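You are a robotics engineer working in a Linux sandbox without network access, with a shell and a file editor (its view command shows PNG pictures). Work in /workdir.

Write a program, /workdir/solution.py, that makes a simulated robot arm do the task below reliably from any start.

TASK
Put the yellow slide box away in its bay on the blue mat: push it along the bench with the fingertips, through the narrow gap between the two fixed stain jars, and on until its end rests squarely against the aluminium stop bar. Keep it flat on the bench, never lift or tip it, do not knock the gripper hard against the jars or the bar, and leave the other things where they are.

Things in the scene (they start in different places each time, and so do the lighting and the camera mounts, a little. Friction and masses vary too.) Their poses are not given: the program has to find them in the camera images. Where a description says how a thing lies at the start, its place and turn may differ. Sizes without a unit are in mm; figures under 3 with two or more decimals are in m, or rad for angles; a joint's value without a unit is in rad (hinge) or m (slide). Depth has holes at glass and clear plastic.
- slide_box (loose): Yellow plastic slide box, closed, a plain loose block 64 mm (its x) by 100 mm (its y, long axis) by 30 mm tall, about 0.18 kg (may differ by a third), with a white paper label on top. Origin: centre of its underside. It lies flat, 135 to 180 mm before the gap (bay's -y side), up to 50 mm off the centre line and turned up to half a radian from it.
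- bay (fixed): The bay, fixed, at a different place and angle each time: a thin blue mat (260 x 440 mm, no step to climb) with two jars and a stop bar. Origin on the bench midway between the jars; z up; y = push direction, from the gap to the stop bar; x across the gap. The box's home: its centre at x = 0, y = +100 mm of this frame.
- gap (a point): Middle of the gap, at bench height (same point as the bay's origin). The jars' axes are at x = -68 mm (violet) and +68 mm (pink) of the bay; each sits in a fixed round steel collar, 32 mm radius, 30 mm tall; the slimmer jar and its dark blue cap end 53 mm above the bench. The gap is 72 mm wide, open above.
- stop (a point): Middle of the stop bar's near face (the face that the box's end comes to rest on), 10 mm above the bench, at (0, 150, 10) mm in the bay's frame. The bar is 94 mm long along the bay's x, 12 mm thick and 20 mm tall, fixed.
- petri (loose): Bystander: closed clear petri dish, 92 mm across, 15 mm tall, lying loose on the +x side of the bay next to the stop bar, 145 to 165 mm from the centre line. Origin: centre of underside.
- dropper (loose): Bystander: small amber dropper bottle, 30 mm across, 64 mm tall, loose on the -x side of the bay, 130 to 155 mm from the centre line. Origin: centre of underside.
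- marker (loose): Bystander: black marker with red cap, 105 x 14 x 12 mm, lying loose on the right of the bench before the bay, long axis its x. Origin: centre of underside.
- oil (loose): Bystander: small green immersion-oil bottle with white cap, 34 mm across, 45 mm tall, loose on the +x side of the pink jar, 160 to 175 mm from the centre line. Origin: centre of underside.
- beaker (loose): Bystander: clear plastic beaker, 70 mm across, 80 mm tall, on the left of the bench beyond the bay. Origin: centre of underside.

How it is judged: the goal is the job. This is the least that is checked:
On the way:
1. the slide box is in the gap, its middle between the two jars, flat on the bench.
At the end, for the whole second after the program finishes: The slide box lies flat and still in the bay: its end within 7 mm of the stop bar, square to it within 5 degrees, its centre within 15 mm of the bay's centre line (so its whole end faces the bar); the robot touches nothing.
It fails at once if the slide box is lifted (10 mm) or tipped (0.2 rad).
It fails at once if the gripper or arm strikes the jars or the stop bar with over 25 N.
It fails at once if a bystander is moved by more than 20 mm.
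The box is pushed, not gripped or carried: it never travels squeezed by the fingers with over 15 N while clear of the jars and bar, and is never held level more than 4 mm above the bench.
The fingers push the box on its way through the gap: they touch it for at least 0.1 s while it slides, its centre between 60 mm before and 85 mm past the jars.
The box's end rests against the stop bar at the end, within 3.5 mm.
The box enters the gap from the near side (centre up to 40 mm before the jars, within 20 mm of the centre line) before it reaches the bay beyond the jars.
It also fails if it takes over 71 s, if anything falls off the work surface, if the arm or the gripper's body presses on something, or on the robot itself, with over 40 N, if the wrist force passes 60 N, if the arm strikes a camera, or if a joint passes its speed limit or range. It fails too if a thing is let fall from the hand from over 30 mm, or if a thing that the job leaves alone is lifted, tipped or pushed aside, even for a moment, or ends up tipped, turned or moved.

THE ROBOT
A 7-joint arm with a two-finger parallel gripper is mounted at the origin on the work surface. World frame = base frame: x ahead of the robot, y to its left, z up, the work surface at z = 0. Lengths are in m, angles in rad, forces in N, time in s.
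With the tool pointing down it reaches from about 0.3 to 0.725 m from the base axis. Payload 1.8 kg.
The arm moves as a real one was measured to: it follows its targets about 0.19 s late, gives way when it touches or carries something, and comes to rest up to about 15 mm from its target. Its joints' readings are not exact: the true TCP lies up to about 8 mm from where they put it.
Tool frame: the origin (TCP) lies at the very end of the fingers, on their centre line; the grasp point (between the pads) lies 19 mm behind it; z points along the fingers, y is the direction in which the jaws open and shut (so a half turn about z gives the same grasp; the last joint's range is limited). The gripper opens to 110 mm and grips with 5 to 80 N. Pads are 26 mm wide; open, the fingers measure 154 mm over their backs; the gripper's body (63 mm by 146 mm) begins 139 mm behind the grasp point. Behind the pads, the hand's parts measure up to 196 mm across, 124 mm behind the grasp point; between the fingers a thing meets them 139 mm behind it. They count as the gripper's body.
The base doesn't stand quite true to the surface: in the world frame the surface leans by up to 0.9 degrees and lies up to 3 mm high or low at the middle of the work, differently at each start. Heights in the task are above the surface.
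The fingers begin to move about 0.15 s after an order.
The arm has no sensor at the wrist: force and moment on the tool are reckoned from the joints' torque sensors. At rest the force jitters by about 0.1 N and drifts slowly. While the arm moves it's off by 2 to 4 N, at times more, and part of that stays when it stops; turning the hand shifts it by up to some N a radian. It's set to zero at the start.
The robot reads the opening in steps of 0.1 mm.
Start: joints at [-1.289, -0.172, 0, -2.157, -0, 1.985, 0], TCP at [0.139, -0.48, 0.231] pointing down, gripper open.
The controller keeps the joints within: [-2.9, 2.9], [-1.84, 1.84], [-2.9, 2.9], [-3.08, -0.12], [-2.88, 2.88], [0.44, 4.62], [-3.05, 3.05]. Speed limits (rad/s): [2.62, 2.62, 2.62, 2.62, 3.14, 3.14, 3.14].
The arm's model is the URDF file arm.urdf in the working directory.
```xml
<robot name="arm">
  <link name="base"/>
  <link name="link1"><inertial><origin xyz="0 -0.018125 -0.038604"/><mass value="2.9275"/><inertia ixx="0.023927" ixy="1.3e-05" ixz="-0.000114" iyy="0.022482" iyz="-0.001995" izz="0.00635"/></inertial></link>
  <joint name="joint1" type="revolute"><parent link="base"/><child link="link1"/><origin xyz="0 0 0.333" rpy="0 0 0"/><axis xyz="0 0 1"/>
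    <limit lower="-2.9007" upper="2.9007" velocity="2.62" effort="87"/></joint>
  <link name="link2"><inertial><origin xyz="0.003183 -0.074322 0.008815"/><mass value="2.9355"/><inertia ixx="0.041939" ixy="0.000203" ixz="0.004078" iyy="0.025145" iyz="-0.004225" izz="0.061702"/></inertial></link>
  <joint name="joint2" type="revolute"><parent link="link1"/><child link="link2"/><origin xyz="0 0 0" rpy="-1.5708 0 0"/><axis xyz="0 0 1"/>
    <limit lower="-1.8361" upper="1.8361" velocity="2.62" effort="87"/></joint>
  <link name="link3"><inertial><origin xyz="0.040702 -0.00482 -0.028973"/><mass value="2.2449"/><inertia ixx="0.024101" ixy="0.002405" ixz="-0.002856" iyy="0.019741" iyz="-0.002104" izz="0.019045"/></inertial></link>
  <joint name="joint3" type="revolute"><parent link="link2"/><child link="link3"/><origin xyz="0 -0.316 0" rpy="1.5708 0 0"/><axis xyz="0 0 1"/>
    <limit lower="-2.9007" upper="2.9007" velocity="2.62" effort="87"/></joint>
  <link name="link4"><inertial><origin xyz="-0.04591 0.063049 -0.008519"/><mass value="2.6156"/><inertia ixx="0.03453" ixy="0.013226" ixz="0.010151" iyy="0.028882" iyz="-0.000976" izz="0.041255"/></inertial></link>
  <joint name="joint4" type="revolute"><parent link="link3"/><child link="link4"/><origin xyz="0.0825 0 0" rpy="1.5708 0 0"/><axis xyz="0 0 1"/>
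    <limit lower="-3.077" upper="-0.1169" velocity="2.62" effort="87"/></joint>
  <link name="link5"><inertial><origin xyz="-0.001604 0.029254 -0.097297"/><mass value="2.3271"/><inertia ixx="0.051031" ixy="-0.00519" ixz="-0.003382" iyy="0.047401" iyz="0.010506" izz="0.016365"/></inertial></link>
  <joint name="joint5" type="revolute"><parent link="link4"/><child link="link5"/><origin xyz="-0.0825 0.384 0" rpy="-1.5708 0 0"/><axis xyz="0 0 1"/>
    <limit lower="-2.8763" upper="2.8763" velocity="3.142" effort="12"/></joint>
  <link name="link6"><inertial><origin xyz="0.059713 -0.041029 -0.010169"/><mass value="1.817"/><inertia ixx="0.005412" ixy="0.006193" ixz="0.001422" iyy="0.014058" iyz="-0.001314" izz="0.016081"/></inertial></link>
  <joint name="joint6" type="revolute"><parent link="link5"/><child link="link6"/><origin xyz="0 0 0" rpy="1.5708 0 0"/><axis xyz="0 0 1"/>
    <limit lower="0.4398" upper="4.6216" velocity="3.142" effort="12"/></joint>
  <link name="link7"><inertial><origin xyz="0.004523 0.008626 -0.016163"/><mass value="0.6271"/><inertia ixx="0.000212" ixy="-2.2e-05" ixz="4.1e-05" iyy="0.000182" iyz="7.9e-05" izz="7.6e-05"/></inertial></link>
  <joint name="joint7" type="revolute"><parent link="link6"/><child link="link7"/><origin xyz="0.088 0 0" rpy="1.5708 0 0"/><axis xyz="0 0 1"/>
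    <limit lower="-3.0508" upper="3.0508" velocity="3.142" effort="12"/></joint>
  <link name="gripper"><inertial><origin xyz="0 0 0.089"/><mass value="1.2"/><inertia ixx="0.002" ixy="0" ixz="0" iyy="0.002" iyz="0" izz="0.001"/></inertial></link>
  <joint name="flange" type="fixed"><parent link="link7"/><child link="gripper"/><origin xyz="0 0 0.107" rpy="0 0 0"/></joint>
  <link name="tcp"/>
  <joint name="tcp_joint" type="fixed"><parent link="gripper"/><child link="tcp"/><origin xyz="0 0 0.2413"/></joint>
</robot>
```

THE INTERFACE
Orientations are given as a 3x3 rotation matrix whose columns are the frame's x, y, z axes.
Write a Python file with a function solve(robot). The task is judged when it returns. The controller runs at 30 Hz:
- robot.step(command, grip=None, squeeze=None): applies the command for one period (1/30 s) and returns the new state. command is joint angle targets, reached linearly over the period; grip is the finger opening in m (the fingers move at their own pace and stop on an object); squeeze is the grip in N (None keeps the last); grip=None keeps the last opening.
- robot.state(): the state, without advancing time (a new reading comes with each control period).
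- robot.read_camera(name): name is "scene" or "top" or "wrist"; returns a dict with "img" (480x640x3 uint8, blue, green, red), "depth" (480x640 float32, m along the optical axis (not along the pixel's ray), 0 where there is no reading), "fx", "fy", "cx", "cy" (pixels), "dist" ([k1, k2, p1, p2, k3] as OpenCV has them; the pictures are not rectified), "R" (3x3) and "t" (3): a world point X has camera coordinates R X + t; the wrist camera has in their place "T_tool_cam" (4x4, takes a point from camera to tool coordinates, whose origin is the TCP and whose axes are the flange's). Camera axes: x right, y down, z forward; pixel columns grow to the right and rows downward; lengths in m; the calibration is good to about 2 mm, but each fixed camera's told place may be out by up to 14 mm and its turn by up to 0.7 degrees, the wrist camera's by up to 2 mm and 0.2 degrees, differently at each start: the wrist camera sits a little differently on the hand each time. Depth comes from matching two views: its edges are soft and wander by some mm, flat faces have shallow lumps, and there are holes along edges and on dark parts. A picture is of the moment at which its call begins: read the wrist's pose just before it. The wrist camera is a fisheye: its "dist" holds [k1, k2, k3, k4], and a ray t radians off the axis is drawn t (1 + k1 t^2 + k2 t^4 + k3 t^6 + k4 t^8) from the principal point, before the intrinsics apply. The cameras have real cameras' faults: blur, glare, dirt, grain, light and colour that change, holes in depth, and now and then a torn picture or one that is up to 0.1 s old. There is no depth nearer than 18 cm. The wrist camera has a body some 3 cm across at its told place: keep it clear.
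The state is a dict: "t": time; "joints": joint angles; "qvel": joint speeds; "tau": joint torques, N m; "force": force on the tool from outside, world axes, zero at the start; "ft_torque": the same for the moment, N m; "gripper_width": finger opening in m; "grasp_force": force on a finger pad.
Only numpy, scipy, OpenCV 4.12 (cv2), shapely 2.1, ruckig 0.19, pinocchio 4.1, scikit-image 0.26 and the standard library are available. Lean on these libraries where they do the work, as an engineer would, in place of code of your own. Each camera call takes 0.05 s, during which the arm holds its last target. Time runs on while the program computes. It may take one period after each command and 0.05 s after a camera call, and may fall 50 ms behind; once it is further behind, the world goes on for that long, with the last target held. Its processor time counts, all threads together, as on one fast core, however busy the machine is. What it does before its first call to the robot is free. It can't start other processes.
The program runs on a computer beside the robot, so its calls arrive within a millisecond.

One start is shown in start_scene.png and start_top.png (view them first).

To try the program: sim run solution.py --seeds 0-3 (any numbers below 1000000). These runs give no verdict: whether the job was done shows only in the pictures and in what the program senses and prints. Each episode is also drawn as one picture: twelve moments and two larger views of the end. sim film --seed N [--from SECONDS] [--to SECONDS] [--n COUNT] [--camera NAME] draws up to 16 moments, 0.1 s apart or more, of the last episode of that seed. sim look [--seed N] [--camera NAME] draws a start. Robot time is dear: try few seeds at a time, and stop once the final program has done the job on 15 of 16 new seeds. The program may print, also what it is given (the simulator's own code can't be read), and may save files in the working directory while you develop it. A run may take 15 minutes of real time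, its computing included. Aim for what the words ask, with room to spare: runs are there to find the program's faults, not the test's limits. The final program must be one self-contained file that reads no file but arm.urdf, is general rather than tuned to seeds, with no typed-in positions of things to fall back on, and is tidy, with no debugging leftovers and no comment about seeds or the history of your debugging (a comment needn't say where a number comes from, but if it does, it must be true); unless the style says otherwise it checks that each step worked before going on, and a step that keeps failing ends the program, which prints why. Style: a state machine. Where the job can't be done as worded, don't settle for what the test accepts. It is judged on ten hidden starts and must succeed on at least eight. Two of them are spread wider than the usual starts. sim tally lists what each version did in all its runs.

View /workdir/start_scene.png

View /workdir/start_top.png

```bash
cd /workdir; ls -la; sim --help; nproc; python --version
```

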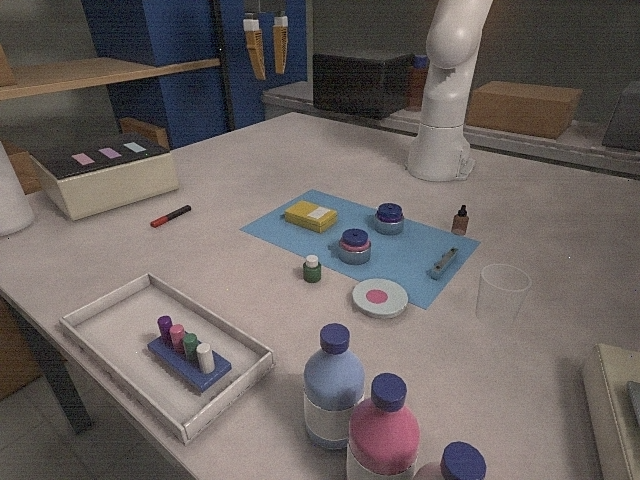

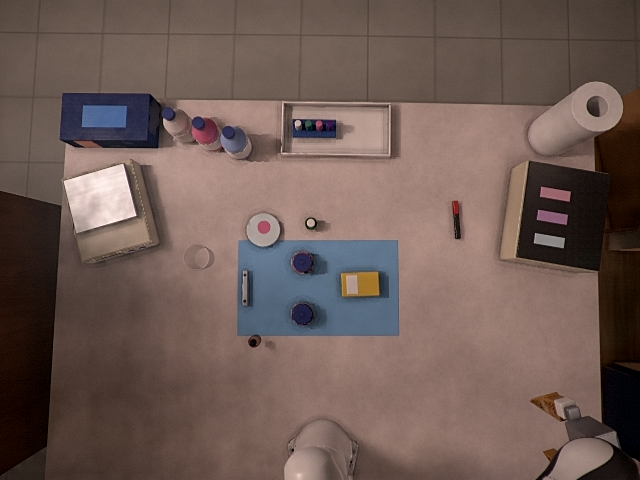

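```text
total 984
drwxr-xr-x  3 agent agent   4096 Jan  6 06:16 .
drwxr-xr-x 23 root  root    4096 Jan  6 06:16 ..
-rw-r--r--  1 agent agent   3548 Jan  1  1970 arm.urdf
drwxr-xr-x  2 agent agent   4096 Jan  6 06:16 pics
-rw-r--r--  1 agent agent 577566 Jan  1  1970 start_scene.png
-rw-r--r--  1 agent agent 409513 Jan  1  1970 start_top.png
usage: sim [-h] {run,look,film,tally} ...

positional arguments:
  {run,look,film,tally}

options:
  -h, --help            show this help message and exit
4
Python 3.13.15
```

```bash
cd /workdir; for c in run look film tally; do sim $c --help; done; ls pics; sim look --seed 1 --camera wrist; sim look --seed 1 --camera top; sim look --seed 2 --camera top
```

```text
usage: sim run [-h] [--seeds SEEDS] [--film] program

positional arguments:
  program

options:
  -h, --help     show this help message and exit
  --seeds SEEDS
  --film
usage: sim look [-h] [--seed SEED] [--camera CAMERA]

options:
  -h, --help       show this help message and exit
  --seed SEED
  --camera CAMERA
usage: sim film [-h] [--seed SEED] [--from START] [--to STOP] [--n N]
                [--camera CAMERA]

options:
  -h, --help       show this help message and exit
  --seed SEED
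  --from START
  --to STOP
  --n N
  --camera CAMERA
usage: sim tally [-h] [program]

positional arguments:
  program

options:
  -h, --help  show this help message and exit
picture: /workdir/pics/look_1.png
picture: /workdir/pics/look_2.png
picture: /workdir/pics/look_3.png
```

View /workdir/pics/look_1.png

View /workdir/pics/look_2.png

View /workdir/pics/look_3.png

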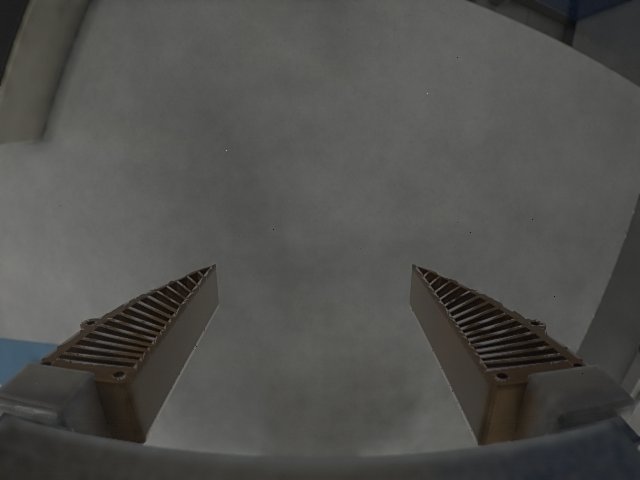

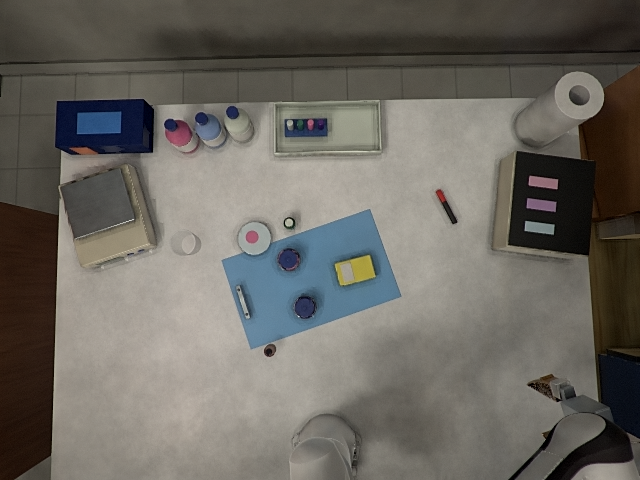

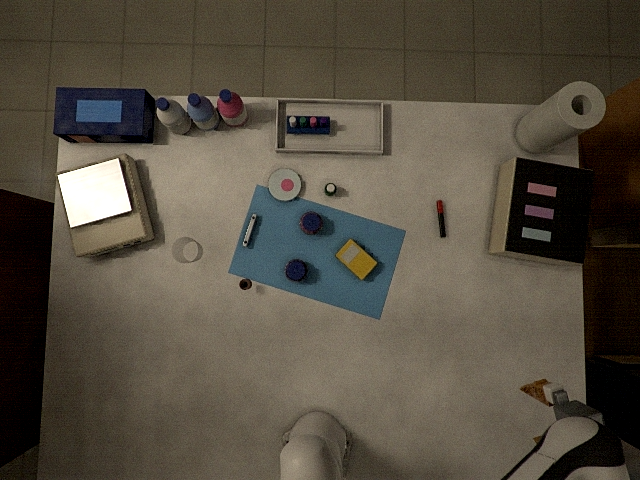

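```bash
cd /workdir; mkdir -p dev; cat > dev/probe.py <<'E'
import numpy as np, pinocchio as pin, cv2, pickle, time
M=pin.buildModelFromUrdf('arm.urdf'); D=M.createData(); F=M.getFrameId('tcp')
def fk(q):
    pin.framesForwardKinematics(M,D,np.asarray(q,float)); return D.oMf[F].homogeneous.copy()
def rot(yaw):
    c,s=np.cos(yaw),np.sin(yaw); return np.array([[c,s,0],[s,-c,0],[0,0,-1.]])
def ik(q,p,R):
    q=q.copy()
    for _ in range(6):
        T=fk(q); e=np.r_[p-T[:3,3],pin.log3(R@T[:3,:3].T)]
        J=pin.computeFrameJacobian(M,D,q,F,pin.LOCAL_WORLD_ALIGNED)
        J[:,2]=0
        q+=np.linalg.lstsq(J,e,rcond=None)[0]
    return q
def solve(robot):
    s=robot.state(); q=np.array(s['joints']); out={'log':[]}
    def snap(k,n='wrist'):
        st=robot.state(); c=robot.read_camera(n); c['q']=np.array(st['joints']); c['w']=st['gripper_width']; out[k]=c
    snap('top','top'); snap('scene','scene'); snap('w0')
    np.set_printoptions(precision=4,suppress=True)
    print({k:v for k,v in out['w0'].items() if k not in('img','depth')}); print({k:v for k,v in out['top'].items() if k not in('img','depth')})
    print({k:v for k,v in out['scene'].items() if k not in('img','depth')})
    T=fk(q); print(T); cur=np.r_[T[:3,3],np.arctan2(T[1,0],T[0,0])]
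    c=out['top']; hsv=cv2.cvtColor(cv2.GaussianBlur(c['img'],(5,5),0),cv2.COLOR_BGR2HSV)
    m=cv2.inRange(hsv,(17,140,70),(35,255,255)); m[:,470:]=0; m[:170]=0
    v,u=np.nonzero(m); r=c['R'].T@np.array([(np.median(u)-c['cx'])/c['fx'],(np.median(v)-c['cy'])/c['fy'],1]); o=-c['R'].T@c['t']
    b=o+r*(0.03-o[2])/r[2]; print('box',b)
    def go(g,T,grip,hold=1.0):
        nonlocal q,cur
        g=np.array(g); n=int(T*30)
        for i in range(1,n+1+int(hold*30)):
            a=min(i/n,1); a=a**3*(10-15*a+6*a*a); x=cur+(g-cur)*a
            q=ik(q,x[:3],rot(x[3])); s=robot.step(q,grip=grip)
            out['log'].append((s['t'],q.copy(),np.array(s['joints']),np.array(s['force']),x))
        cur=g; T=fk(s['joints']); print(g,T[:3,3]-g[:3],pin.log3(T[:3,:3]@rot(g[3]).T),s['force'])
    sg=np.sign(out['w0']['T_tool_cam'][0,3]); y0=np.pi/2*sg
    for k,(g,T,w) in enumerate([([b[0],b[1],0.15,y0],4,0.11),([b[0],b[1]-0.1,0.1,y0],1.5,0.04),([b[0],b[1]-0.095,0.02,y0],1.5,0.03),([b[0],b[1]-0.095,0.09,y0],1.5,0.03),([b[0],b[1]+0.1,0.09,y0],6,0.0),([b[0],b[1],0.09,0],2,0.06),([b[0],b[1],0.09,-y0],2,0.06)]):
        go(g,T,w); snap('h%d'%k); snap('s%d'%k,'scene')
    pickle.dump(out,open('dev/probe_%d.pkl'%int(b[0]*1e4),'wb'))
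E
sim run dev/probe.py --seeds 2; ls dev pics
```

```text
seed 2: ran (27.65 s)
  peaks (forces smoothed over 0.04 s; joint_speed as a share of its limit): {'wrist_N': 0.68, 'joint_speed': 0.46}
  printed:
    {'fx': 419.3, 'fy': 419.0, 'cx': 319.5, 'cy': 239.5, 'dist': array([-0.012,  0.   ,  0.   ,  0.   ]), 'T_tool_cam': array([[ 0.0008, -0.9694, -0.2453,  0.08  ],
           [ 1.    ,  0.0008,  0.0002,  0.0012],
           [-0.    , -0.2453,  0.9694, -0.2218],
           [ 0.    ,  0.    ,  0.    ,  1.    ]]), 'q': array([-1.289 , -0.1728,  0.    , -2.1597, -0.    ,  1.9855, -0.    ]), 'w': 0.110476}
    {'fx': 432.1133333333333, 'fy': 431.56666666666666, 'cx': 324.15333333333336, 'cy': 239.78666666666666, 'dist': array([-0.0562,  0.0644,  0.0006,  0.0008, -0.0208]), 'R': array([[ 0.0132, -0.9998,  0.0134],
           [-0.9965, -0.0143, -0.0829],
           [ 0.083 , -0.0123, -0.9965]]), 't': array([-0.016 ,  0.5491,  1.168 ]), 'q': array([-1.289 , -0.1728,  0.    , -2.1597, -0.    ,  1.9855,  0.    ]), 'w': 0.110476}
    {'fx': 409.8, 'fy': 409.8, 'cx': 316.8, 'cy': 245.8, 'dist': array([0.05, 0.  , 0.  , 0.  , 0.  ]), 'R': array([[-0.6463,  0.7631, -0.0099],
           [ 0.432 ,  0.3551, -0.829 ],
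           [-0.6291, -0.54  , -0.5591]]), 't': array([ 0.3529, -0.214 ,  1.1494]), 'q': array([-1.289 , -0.1728,  0.    , -2.1597,  0.    ,  1.9854,  0.    ]), 'w': 0.110476}
    [[ 0.2781 -0.9605 -0.0004  0.1388]
     [-0.9605 -0.2781  0.0014 -0.4793]
     [-0.0015  0.     -1.      0.2303]
     [ 0.      0.      0.      1.    ]]
    box [ 0.4892 -0.107   0.03  ]
    [ 0.4892 -0.107   0.15    1.5708] [-0.0099  0.0012 -0.0018] [ 0.0023  0.0139 -0.0126] [-1.6627 -0.3287  1.6858]
    [ 0.4892 -0.207   0.1     1.5708] [-0.0083  0.0058 -0.0014] [ 0.0057  0.0142 -0.0103] [-2.0008  1.2271 -0.1305]
    [ 0.4892 -0.202   0.02    1.5708] [-0.006  -0.0001 -0.    ] [ 0.0064  0.0172 -0.01  ] [-1.7705 -0.1017  0.8581]
    [ 0.4892 -0.202   0.09    1.5708] [ 0.0006 -0.0026 -0.0074] [-0.0034 -0.0076 -0.0098] [-0.4542 -0.1639 -0.781 ]
    [ 0.4892 -0.007   0.09    1.5708] [ 0.002  -0.0037 -0.0055] [0.0003 0.0108 0.0102] [-1.5396 -0.0075  0.1105]
    [ 0.4892 -0.107   0.09    0.    ] [-0.0049  0.0027 -0.0025] [0.0008 0.0034 0.0145] [ 0.4278  0.8972 -0.3185]
    [ 0.4892 -0.107   0.09   -1.5708] [-0.0049  0.0027 -0.0025] [0.0008 0.0034 0.0143] [ 0.1921 -0.0412 -0.8214]
seed 2 drawn, picture: /workdir/pics/film_1_2.png
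1 run
dev:
probe.py
probe_4891.pkl

pics:
film_1_2.png
look_1.png
look_2.png
look_3.png
```

```bash
cd /workdir; cat > dev/v.py <<'E'
import pickle,cv2,numpy as np
o=pickle.load(open('dev/probe_4891.pkl','rb'))
im=[o['h%d'%k]['img'] for k in (0,1,2,4,5,6)]
cv2.imwrite('dev/a.png',np.vstack([np.hstack(im[i:i+2]) for i in (0,2,4)]))
im=[cv2.applyColorMap(np.clip((o['h%d'%k]['depth']-0.15)*800,0,255).astype('u1'),cv2.COLORMAP_JET) for k in (0,2)]+[cv2.resize(o['s%d'%k]['img'][60:300,160:480],(640,480)) for k in (2,5)]
cv2.imwrite('dev/b.png',np.vstack([np.hstack(im[i:i+2]) for i in (0,2)]))
E
python dev/v.py; python -c "import matplotlib"
```

View /workdir/dev/a.png

View /workdir/dev/b.png

```text
Traceback (most recent call last):
  File "<string>", line 1, in <module>
    import matplotlib
ModuleNotFoundError: No module named 'matplotlib'
```

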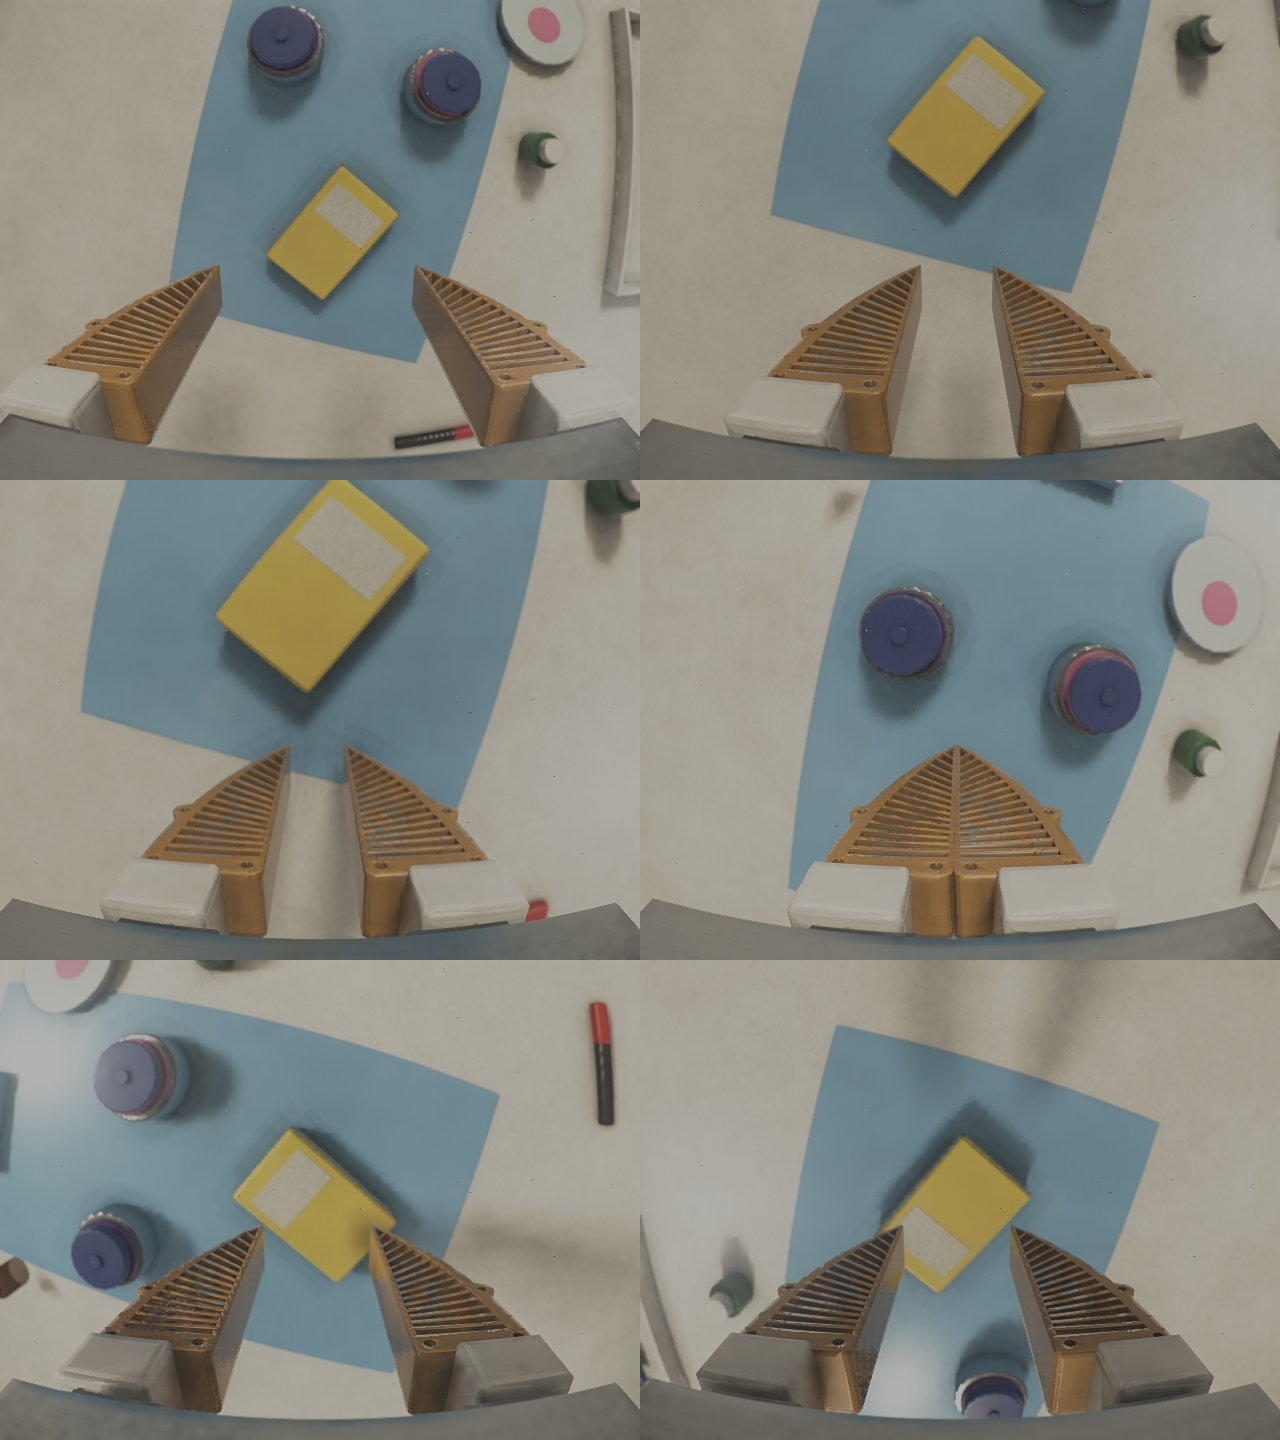

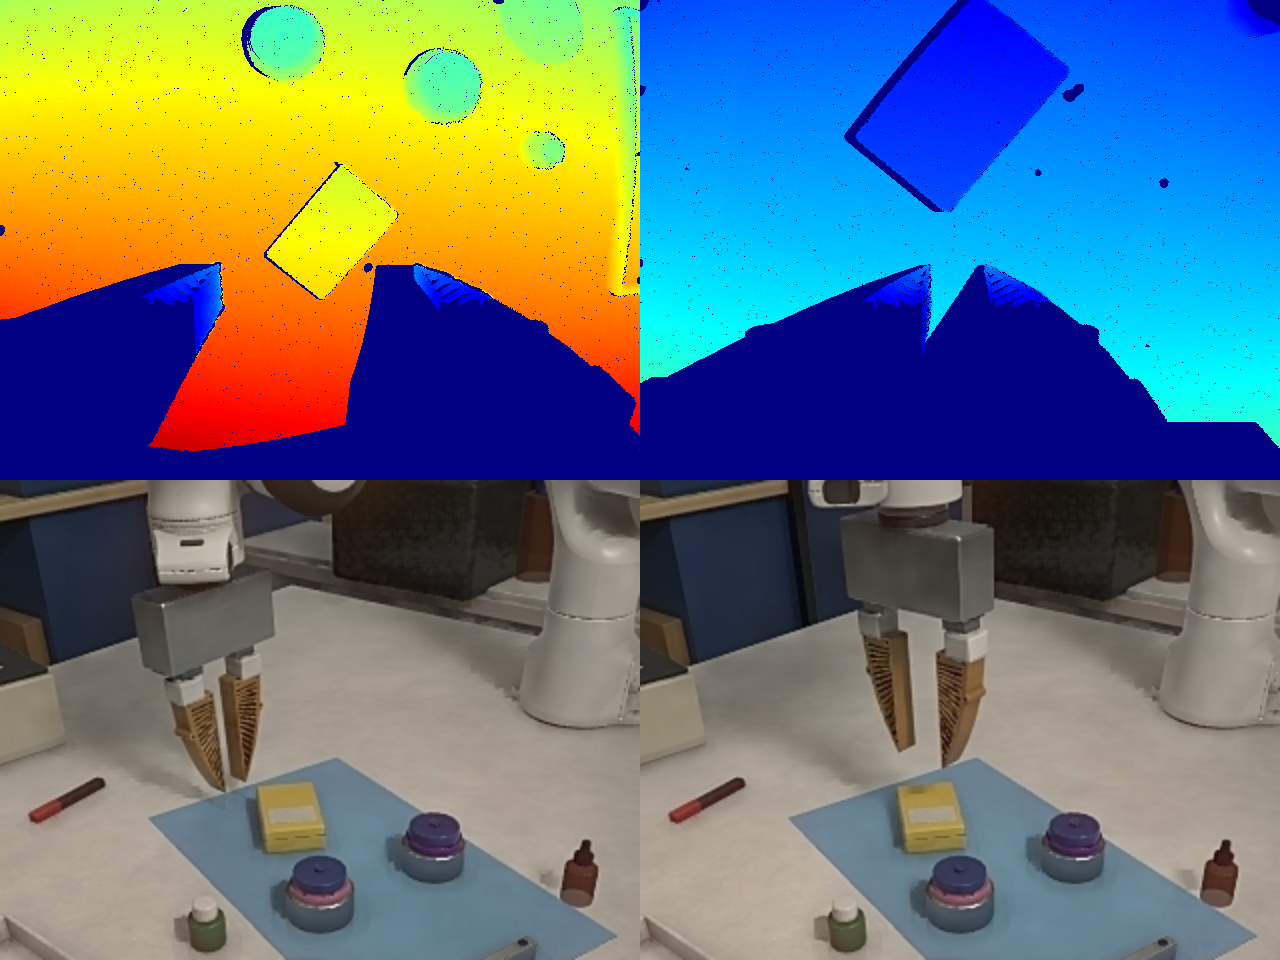

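```bash
cd /workdir; cat > dev/v2.py <<'E'
import pickle,cv2,numpy as np,sys
sys.path.insert(0,'dev')
from probe import fk,rot
import pinocchio as pin
np.set_printoptions(precision=4,suppress=True,linewidth=160)
o=pickle.load(open('dev/probe_4891.pkl','rb'))
u,v=np.meshgrid(np.arange(640.),np.arange(480.)); px=np.dstack([u,v]).reshape(-1,1,2)
def cloud(c):
    K=np.array([[c['fx'],0,c['cx']],[0,c['fy'],c['cy']],[0,0,1]])
    if 'R' in c:
        n=cv2.undistortPoints(px,K,np.array(c['dist'])); T=np.eye(4);T[:3,:3]=c['R'].T;T[:3,3]=-c['R'].T@c['t']
    else:
        n=cv2.fisheye.undistortPoints(px,K,np.array(c['dist'])); T=fk(c['q'])@c['T_tool_cam']
    r=np.c_[n[:,0],np.ones(len(n))]; P=r*c['depth'].reshape(-1,1)
    return (P@T[:3,:3].T+T[:3,3]),P,r,T
ims=[]
for k in ['top','h0','h1','h2','h3','h4','h5','h6']:
    c=o[k]; W,P,r,T=cloud(c); hsv=cv2.cvtColor(cv2.GaussianBlur(c['img'],(5,5),0),cv2.COLOR_BGR2HSV).reshape(-1,3); ok=c['depth'].ravel()>0
    m=ok&(abs(W[:,2])<0.02)&(np.hypot(W[:,0]-.5,W[:,1]+.05)<.25)
    A=np.c_[W[:,0]-.5,W[:,1]+.1,np.ones(len(W))]
    for th in (.008,.004,.003):
        p=np.linalg.lstsq(A[m],W[m,2],rcond=None)[0]; h=W[:,2]-A@p; m&=abs(h)<th
    y=ok&(abs(h-.03)<.008)&(np.hypot(W[:,0]-.49,W[:,1]+.107)<.07)&(hsv[:,0]>20)&(hsv[:,0]<35)
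    print(k,p,h[m].std(),np.median(h[y]) if y.any() else 0, cv2.minAreaRect((W[y,:2]*1000).astype('f4')) if y.any() else 0)
    j=ok&(h>.04)&(h<.07)&(hsv[:,0]>108)&(hsv[:,0]<130)&(abs(W[:,1])<.15)&(abs(W[:,0]-.53)<.15)
    for s in(1,-1):
        jj=j&(s*(W[:,0]-.535)>0)
        if jj.sum()>50: print('    jar',W[jj].mean(0),np.median(h[jj]),cv2.minEnclosingCircle((W[jj,:2]*1000).astype('f4'))[1])
    ims.append(cv2.applyColorMap(np.clip(h.reshape(480,640)*(25000 if k!='top' else 4000)+(128 if k!='top' else 30),0,255).astype('u1'),cv2.COLORMAP_JET))
    if k in('h2','h0'):
        Q=P@c['T_tool_cam'][:3,:3].T+c['T_tool_cam'][:3,3]
        f=ok&(hsv[:,0]<20)&(hsv[:,1]>100)&(Q[:,0]<.02)&(Q[:,2]<0.003)
        for z in np.arange(0,-.05,-.01):
            for s in (1,-1):
                g=f&(Q[:,2]<z)&(Q[:,2]>z-.004)&(s*Q[:,1]>0)
                if g.sum()>3: print('   finger',c['w'],round(z,3),np.percentile(Q[g,1],[2,98]),np.median(Q[g,0]))
cv2.imwrite('dev/a.png',np.vstack([np.hstack(ims[i:i+2]) for i in (0,2)]))
L=o['log']
for t,qc,q,f,x in L[::12]: print(round(t,2),(qc-q)*1000,(fk(q)[:3,3]-x[:3])*1000,f)
E
python dev/v2.py
```

View /workdir/dev/a.png

```text
top [0.0083 0.0144 0.0109] 0.0016036007523462278 0.028112166474665364 ((496.4502258300781, -96.49044799804688), (95.43017578125, 60.78891372680664), 47.68073654174805)
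    jar [0.5944 0.0275 0.0614] 0.04815697005593675 24.376209259033203
    jar [0.4647 0.0664 0.0606] 0.04783864356977188 28.2080020904541
h0 [ 0.0102 -0.0088  0.0015] 0.0009083078761064013 0.02967276347173459 ((488.64288330078125, -108.73072052001953), (101.88803100585938, 65.89659881591797), 48.97629928588867)
    jar [0.5827 0.0181 0.0508] 0.04949954705576384 25.733491897583008
    jar [0.4527 0.0531 0.0489] 0.049530665099213084 26.51389503479004
   finger 0.11005000000000001 -0.01 [-0.0616 -0.0553] 0.008403287071200818
   finger 0.11005000000000001 -0.02 [0.0619 0.0658] 0.00882535882468205
   finger 0.11005000000000001 -0.02 [-0.0666 -0.0554] 0.00842792132131015
   finger 0.11005000000000001 -0.03 [0.0581 0.0701] 0.00840321553866731
   finger 0.11005000000000001 -0.03 [-0.0706 -0.0553] 0.00824207077957139
   finger 0.11005000000000001 -0.04 [0.0547 0.0731] 0.008287039602857676
   finger 0.11005000000000001 -0.04 [-0.0751 -0.055 ] 0.008303410061866925
h1 [ 0.0068 -0.0078  0.    ] 0.0008596958406339898 0.0296281774291325 ((486.61199951171875, -106.40332794189453), (101.46983337402344, 64.98661804199219), 48.919769287109375)
h2 [ 0.0083 -0.0045  0.0005] 0.0008049990851652608 0.029658342705240412 ((487.0076599121094, -103.66673278808594), (101.51532745361328, 64.4186782836914), 49.579437255859375)
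   finger 0.029962000000000003 -0.01 [0.0181 0.0214] 0.008188344425771543
   finger 0.029962000000000003 -0.02 [0.0172 0.0252] 0.008384336029341584
   finger 0.029962000000000003 -0.02 [-0.0263 -0.0184] 0.007718158359767552
   finger 0.029962000000000003 -0.03 [0.018  0.0292] 0.008387334560770766
   finger 0.029962000000000003 -0.03 [-0.0309 -0.0182] 0.00800567887360959
   finger 0.029962000000000003 -0.04 [0.0174 0.0327] 0.008340558385710052
   finger 0.029962000000000003 -0.04 [-0.0335 -0.0182] 0.007957742037365663
h3 [ 0.0071 -0.007   0.0001] 0.000851821142630401 0.029654906760209352 ((486.560791015625, -105.83659362792969), (100.77845764160156, 64.45466613769531), 49.53776168823242)
h4 [ 0.0146 -0.0032  0.0029] 0.0008243660899339016 0 0
    jar [0.5846 0.0228 0.0533] 0.049522276829127757 26.18136215209961
    jar [0.4554 0.0579 0.0512] 0.049631793647793646 26.27336311340332
h5 [ 0.0085 -0.0071  0.0018] 0.0008262388880217441 0.029578673125327217 ((485.2691345214844, -102.9471435546875), (103.07864379882812, 65.46614074707031), 48.53835678100586)
    jar [0.5803 0.0225 0.0509] 0.049340845131013944 25.928936004638672
    jar [0.4548 0.058  0.049 ] 0.049241026554824895 25.28426742553711
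h6 [ 0.0073 -0.0063  0.0017] 0.0008337139971854705 0.029683595874399813 ((489.48822021484375, -99.05621337890625), (101.39055633544922, 66.09198760986328), 49.11017608642578)
0.18 [ 0.0044 -1.4595 -0.0011 -1.9161 -0.0109  1.9308 -0.0633] [0.0008 0.0024 0.0073] [ 0.0064 -0.088  -0.0318]
0.58 [  9.2225  -9.272    0.0339  -9.6007   0.0136   4.7147 -20.9145] [-3.9864 -2.7571 -0.4921] [-0.0052 -0.381   0.5357]
0.98 [ 31.7841 -43.2107  -0.0021 -45.5312  -0.0286  17.679  -69.4156] [-11.8282 -13.4003  -1.2363] [-0.8965 -1.3391  0.6366]
1.38 [  60.3794  -61.1277   -1.2724  -70.8284   -0.0213   34.716  -119.1959] [-20.2569 -22.31     1.5508] [-0.1438 -0.8356  0.3614]
1.78 [  89.9278  -54.1087   -4.1623  -66.7032   -0.0063   38.2043 -153.6793] [-26.4924 -29.2546   3.685 ] [-1.5152 -0.909  -0.9322]
2.18 [ 106.0529  -22.4122   -5.9947  -38.2325   -0.0091   39.4988 -168.1132] [-30.0091 -31.4045   4.5754] [-1.0706 -0.9972  0.5405]
2.58 [  97.6147   30.9784   -6.6434    6.7824    0.0181   38.6486 -166.2834] [-31.6135 -27.4169   7.101 ] [-1.4517  0.4416 -0.779 ]
2.98 [  71.5448   64.8508   -6.6601   52.3843    0.0076   20.9314 -144.3575] [-32.0273 -19.1192   4.0343] [-1.267   0.0323 -1.2764]
3.38 [  42.7405   54.259    -6.6614   51.3178    0.0043   12.644  -100.8287] [-24.6112 -11.1386   1.8468] [-0.5412 -0.2578  0.3713]
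3.78 [ 19.3833  30.2597  -6.646   32.9808   0.0239  10.1688 -49.3118] [-15.7861  -2.9662  -0.694 ] [-1.9984 -0.317   1.0153]
4.18 [  8.3618  14.6636  -6.6686  18.659    0.0087  10.4086 -15.7169] [-10.3594   1.2587  -1.931 ] [-2.0376 -0.6125  1.5605]
4.58 [  8.2103  13.7769  -6.6822  17.437    0.0069  10.3917 -11.2203] [-9.8898  1.2397 -1.8239] [-1.7461 -0.2917  1.721 ]
4.98 [  8.1932  13.8216  -6.6703  17.4722  -0.0162  10.3834 -11.0455] [-9.8946  1.2491 -1.8169] [-1.6779 -0.3416  1.6479]
5.48 [  2.4827  17.5276  -6.6648  17.6292   0.0082  13.9159 -16.577 ] [-9.8909  4.1709 -0.3411] [-1.6943 -0.2398  1.7212]
5.88 [-45.6018  46.455   -1.2094  24.5634  -0.0314  33.7823 -54.93  ] [-8.8087 26.6402  9.5822] [-1.0657  1.843   2.4924]
6.28 [-43.7369  55.4052   3.2108  38.0687  -0.0139  29.6867 -51.4343] [-10.3095  25.9861   9.5637] [-0.5841  0.9208  0.2125]
6.68 [-12.77    21.9315   3.394   24.3476   0.0023  13.4254 -20.88  ] [-9.9538  9.4531 -0.0082] [-1.9702  0.963  -0.0961]
7.08 [ -7.5239  12.1401   3.395   16.2517  -0.0231  11.3961 -14.5647] [-8.3776  5.8455 -1.5053] [-1.8101  1.2505 -0.0656]
7.48 [ -7.5356  12.1379   3.3742  16.0664  -0.0006  11.4087 -14.4917] [-8.284   5.82   -1.4291] [-1.9479  1.3472 -0.1195]
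7.98 [ -7.475   12.8734   3.3871  15.5551   0.0016  12.5968 -14.4417] [-8.2665  5.7699 -0.9241] [-1.9054  1.2245 -0.1299]
8.38 [ -5.388   33.1479   3.3975  -2.0365  -0.0151  49.5275 -12.3894] [-7.0025  4.0283 14.0822] [-1.9029  0.8564  1.1489]
8.78 [ -1.3021  39.2585   3.4048 -11.3825  -0.0095  66.1768  -8.2535] [-5.4869  0.9825 19.619 ] [-0.9546 -0.3643  0.2603]
9.18 [ 1.0706 14.9576  3.3943 -4.0457 -0.0333 37.9153 -5.9048] [-6.6641  0.0557  6.2145] [-1.2434 -0.1318  0.5106]
9.58 [ 1.1458  0.9932  3.1767 -3.6138 -0.0134 23.3431 -5.7941] [-6.1524 -0.0858 -0.0744] [-1.6563 -0.109   0.9382]
9.98 [ 1.1788  1.0043  3.1494 -3.6024  0.0073 23.0428 -5.8154] [-6.0604 -0.1292 -0.0484] [-1.7587 -0.089   0.8708]
10.48 [ 1.1821  1.02    3.1151 -3.6189  0.0249 23.0122 -5.7666] [-6.0308 -0.1248 -0.0314] [-1.7382 -0.1373  0.8443]
10.88 [  1.1957 -20.2551   3.116   -0.2033  -0.0184  -1.6669  -5.8299] [ -6.0398  -0.1222 -10.4443] [-1.7771 -0.1675  0.8416]
11.28 [  1.198  -52.256    2.9105  12.0201  -0.0381 -67.0507  -5.7816] [  0.4806  -2.6875 -26.6027] [-1.803   0.6018 -0.6368]
11.68 [  1.1613 -27.9752   2.9187  13.7782   0.     -50.35    -5.7857] [  1.6176  -3.0941 -16.1167] [-1.5222 -0.1592 -1.3516]
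12.08 [  1.1648  -9.7942   2.9168  11.2837  -0.0333 -30.2501  -5.8021] [ 0.8536 -2.7509 -7.2574] [-0.4715 -0.1701 -0.8108]
12.48 [  1.1516  -9.7849   2.9164  11.2756  -0.037  -29.5124  -5.7941] [ 0.6264 -2.6475 -7.3162] [-0.4413 -0.1166 -0.8312]
12.88 [  1.1329  -9.787    2.9134  11.3078   0.0265 -29.522   -5.8191] [ 0.6124 -2.6417 -7.3301] [-0.4588 -0.1418 -0.8032]
13.38 [  1.6551 -10.0714   2.9029  10.8843  -0.0263 -29.391   -5.2818] [ 0.6233 -2.9284 -7.3127] [-0.5304 -0.2022 -0.7601]
13.78 [  4.3229 -12.8094   2.8577   7.3532  -0.0021 -28.3207  -0.6576] [ 0.9478 -4.5583 -7.3591] [-0.4352 -0.4147 -0.6953]
14.18 [  8.633  -19.5008   2.9025  -1.4533   0.0187 -25.4354  11.272 ] [ 2.218  -7.5098 -7.4124] [-0.4262 -0.9272 -0.3689]
14.58 [ 13.8428 -30.0406   2.9081 -15.7719  -0.0268 -20.207   26.7338] [  4.7152 -11.256   -7.337 ] [-0.8178 -0.4354 -0.0686]
14.98 [ 17.6634 -34.5116   2.844  -22.3363  -0.0094 -15.7937  31.4307] [  5.4014 -13.2279  -7.1701] [-0.8826 -0.3858 -0.3346]
15.38 [ 21.2249 -34.8879   2.6391 -24.1413   0.0161 -11.2594  34.9797] [  4.8165 -14.3565  -6.8219] [-0.9927 -0.0299 -0.0038]
15.78 [ 23.8686 -34.3434   2.4236 -24.5652  -0.0227  -7.0029  37.5375] [  4.1242 -14.8892  -6.5509] [-1.8237 -0.0901  0.3074]
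16.18 [ 25.0962 -32.689    2.2439 -23.6547  -0.0391  -3.4714  38.6585] [  3.4699 -14.7611  -6.2367] [-1.4893  0.058   0.8639]
16.58 [ 24.7333 -30.4563   2.2043 -21.845   -0.0038  -0.8548  38.2015] [  2.8782 -14.0381  -5.9749] [-1.1958 -0.0417  0.0941]
16.98 [ 22.7659 -28.1592   2.1862 -19.6865  -0.0034   0.7788  36.2151] [  2.4253 -12.6897  -5.7916] [-1.3179 -1.3029 -0.5226]
17.38 [ 19.4612 -26.272    2.213  -17.8347  -0.0041   1.7354  32.79  ] [  2.134  -10.8575  -5.6656] [-1.9003 -0.8227 -0.673 ]
17.78 [ 15.3338 -24.9596   2.1826 -16.5727   0.0061   2.172   28.501 ] [ 2.0161 -8.7045 -5.5595] [-1.7467 -0.7722 -0.8313]
18.18 [ 11.0897 -24.2671   2.1935 -15.8546  -0.0122   2.3073  24.0287] [ 1.9663 -6.5693 -5.5203] [-1.3246 -0.5694 -0.0958]
18.58 [  7.4671 -24.0592   2.2064 -15.5923   0.0043   2.3479  20.1972] [ 1.9562 -4.7794 -5.5279] [-1.631  -0.0833  0.119 ]
18.98 [  5.3465 -23.9515   2.2132 -15.5071   0.0059   2.369   17.9279] [ 1.9592 -3.7373 -5.5116] [-1.5738  0.0639  0.1381]
19.38 [  5.2075 -23.9179   2.1733 -15.5026   0.0118   2.39    17.6524] [ 1.9596 -3.6506 -5.4988] [-1.5315 -0.0184  0.1642]
19.78 [  5.1825 -23.8951   2.2044 -15.4988  -0.0036   2.3913  17.6297] [ 1.9627 -3.6507 -5.4892] [-1.6043  0.0376  0.1089]
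20.28 [  4.6612 -23.9277   2.1755 -15.4842   0.0174   2.3678  21.2477] [ 1.9584 -3.3854 -5.5093] [-1.6219  0.0077  0.0782]
20.68 [-19.2843 -23.0364   2.1865 -14.4163  -0.0102   2.1607 117.488 ] [ 1.9653  8.3365 -5.5011] [-1.2653  0.3682 -0.2917]
21.08 [-40.0827 -16.8586   2.7005  -6.8743  -0.0046   0.8397 236.4649] [ 0.9938 18.3636 -5.5053] [-0.5584  3.3443 -0.7537]
21.48 [-36.3872  -3.5523   3.7552   9.4857  -0.0286  -2.2239 238.2365] [-2.8333 16.7877 -5.5042] [-0.3503  1.7831  0.1001]
21.88 [-17.9312   6.3979   3.8994  16.9512  -0.032   -4.6512 115.6341] [-4.7761  8.1327 -3.4847] [ 0.0807  0.2241 -0.5538]
22.28 [-7.1383  7.4971  3.887  15.8555  0.0081 -4.9098 18.9844] [-4.8829  2.726  -2.4613] [ 0.5711  1.3318 -0.1948]
22.68 [-7.0862  7.4764  3.915  15.8602  0.0042 -4.8946 11.4756] [-4.9038  2.6907 -2.4748] [ 0.4272  0.9814 -0.3558]
23.08 [-7.1396  7.4839  3.913  15.8636 -0.0116 -4.9071 11.2443] [-4.8933  2.7195 -2.4714] [ 0.4789  0.9516 -0.3782]
23.58 [-7.1127  7.4879  3.8953 15.8511 -0.0073 -4.8679 56.6644] [-4.8999  2.7154 -2.4676] [ 0.3092  0.8368 -0.1397]
23.98 [ -7.1349   7.4824   3.9064  15.8425  -0.0395  -4.8887 211.9599] [-4.887   2.7244 -2.465 ] [0.3103 1.5926 0.4517]
24.38 [ -7.1114   7.475    3.9099  15.8826  -0.0082  -4.9014 290.9113] [-4.9105  2.7099 -2.4842] [0.7158 0.6045 0.0279]
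24.78 [ -7.1322   7.4998   3.8869  15.8612   0.0083  -4.8892 208.3023] [-4.8931  2.7251 -2.4641] [-0.305   0.0141  0.1015]
25.18 [-7.1293  7.4596  3.9218 15.8662 -0.0225 -4.8906 52.9316] [-4.9077  2.7149 -2.486 ] [ 0.5163  0.0191 -0.7505]
25.58 [-7.0971  7.486   3.8821 15.8751 -0.0288 -4.8987 12.446 ] [-4.9025  2.7187 -2.4759] [ 0.1947  0.046  -0.8644]
25.98 [-7.1682  7.4778  3.8898 15.8737 -0.0155 -4.8926 11.11  ] [-4.8997  2.7478 -2.4799] [ 0.1742 -0.0066 -0.8754]
```

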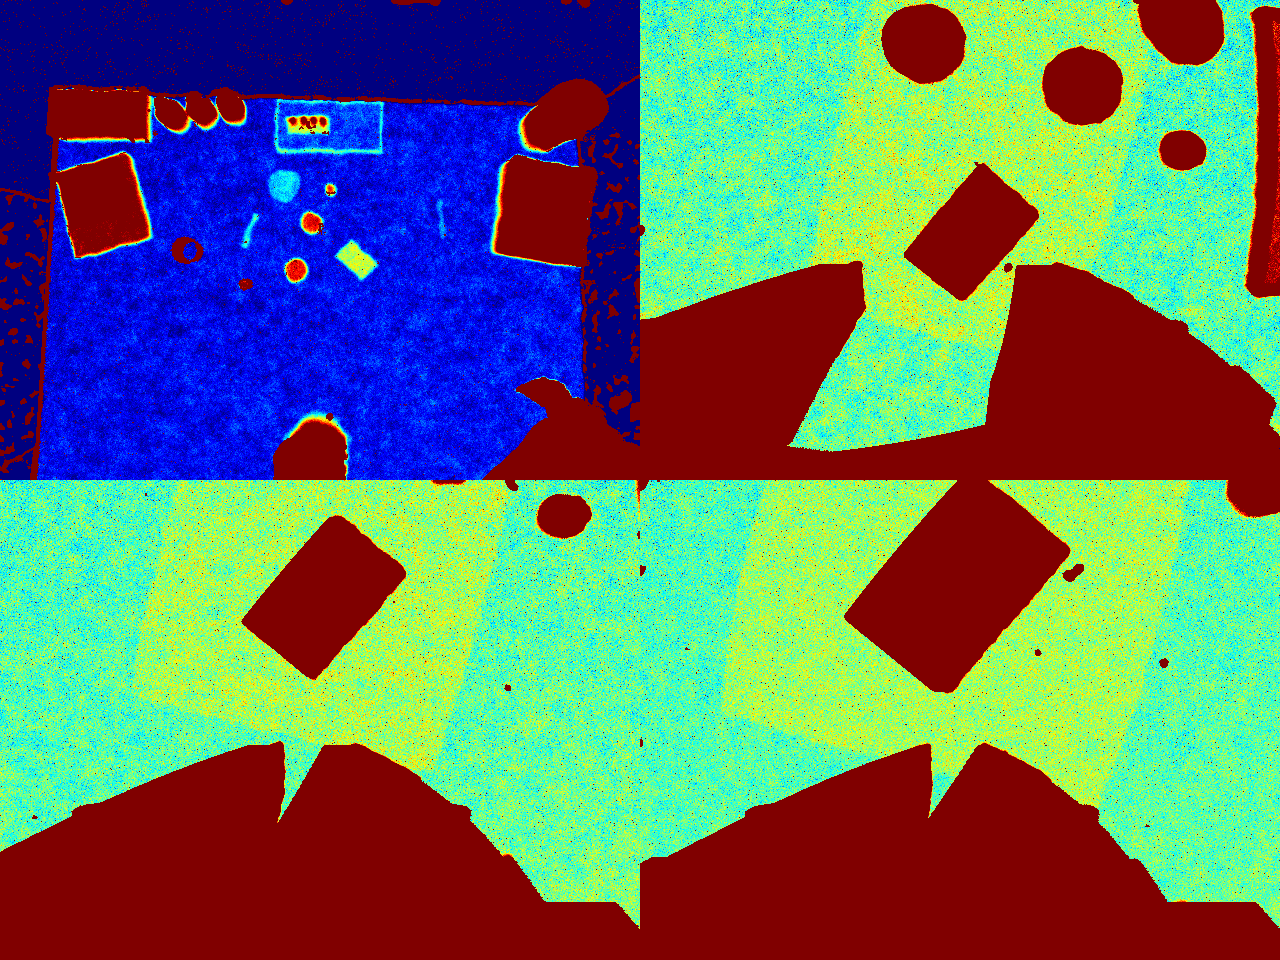

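```bash
cd /workdir; cat > dev/v3.py <<'E'
import pickle,numpy as np
np.set_printoptions(precision=4,suppress=True,linewidth=160)
L=pickle.load(open('dev/probe_4891.pkl','rb'))['log']
t=np.array([l[0] for l in L]);qc=np.array([l[1] for l in L]);q=np.array([l[2] for l in L])
v=np.gradient(q,t,axis=0);a=np.gradient(v,t,axis=0)
for j in (0,1,3,5,6):
  for d in (0,.033,.066,.1):
    e=np.interp(t-d,t,qc[:,j])-q[:,j]; m=abs(v[:,j])>.01
    A=np.c_[v[:,j],np.sign(v[:,j]),a[:,j],np.ones(len(t))][m]
    p=np.linalg.lstsq(A,e[m],rcond=None)[0]; print(j+1,d,p,(A@p-e[m]).std())
E
python dev/v3.py; for s in 3 4 5 6; do sim look --seed $s --camera top; done; python -c "
import cv2,numpy as np
i=[cv2.imread('/workdir/pics/look_%d.png'%k) for k in (4,5,6,7)]
cv2.imwrite('/workdir/dev/a.png',np.vstack([np.hstack(i[:2]),np.hstack(i[2:])]))"
```

View /workdir/dev/a.png

```text
1 0 [ 0.1829  0.0054  0.0145 -0.0013] 0.0013275839958760756
1 0.033 [ 0.1508  0.0054  0.0094 -0.0015] 0.00124555793832755
1 0.066 [ 0.1184  0.0053  0.0053 -0.0016] 0.0012040092786525511
1 0.1 [ 0.0849  0.0053  0.0019 -0.0016] 0.0011810669588550905
2 0 [ 0.1857  0.019   0.0259 -0.0049] 0.005754204698280582
2 0.033 [ 0.1611  0.0184  0.0198 -0.0052] 0.005706106072697308
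2 0.066 [ 0.1348  0.0179  0.0143 -0.0053] 0.005698395358705747
2 0.1 [ 0.1061  0.0175  0.0095 -0.0055] 0.005729021338208038
4 0 [0.2575 0.0113 0.0286 0.002 ] 0.005715775429499175
4 0.033 [0.2296 0.0111 0.0217 0.002 ] 0.00557383881798885
4 0.066 [0.2008 0.0109 0.0155 0.0021] 0.005510323723605624
4 0.1 [0.1703 0.0106 0.0098 0.0021] 0.005509730969097427
6 0 [ 0.1924  0.0214  0.0174 -0.0063] 0.0063302929309059335
6 0.033 [ 0.1674  0.0208  0.013  -0.0064] 0.006086161408368437
6 0.066 [ 0.1408  0.0202  0.0091 -0.0064] 0.0059108714475506145
6 0.1 [ 0.1121  0.0197  0.0056 -0.0062] 0.0057892280866026075
7 0 [ 0.1923  0.0151  0.0119 -0.0002] 0.0025535352558719885
7 0.033 [ 0.1604  0.0148  0.006  -0.0002] 0.0025834742874970055
7 0.066 [ 0.1278  0.0147  0.0012 -0.0002] 0.0026192964588366368
7 0.1 [ 0.0936  0.0147 -0.0026 -0.0002] 0.0026130372247789267
picture: /workdir/pics/look_4.png
picture: /workdir/pics/look_5.png
picture: /workdir/pics/look_6.png
picture: /workdir/pics/look_7.png
```

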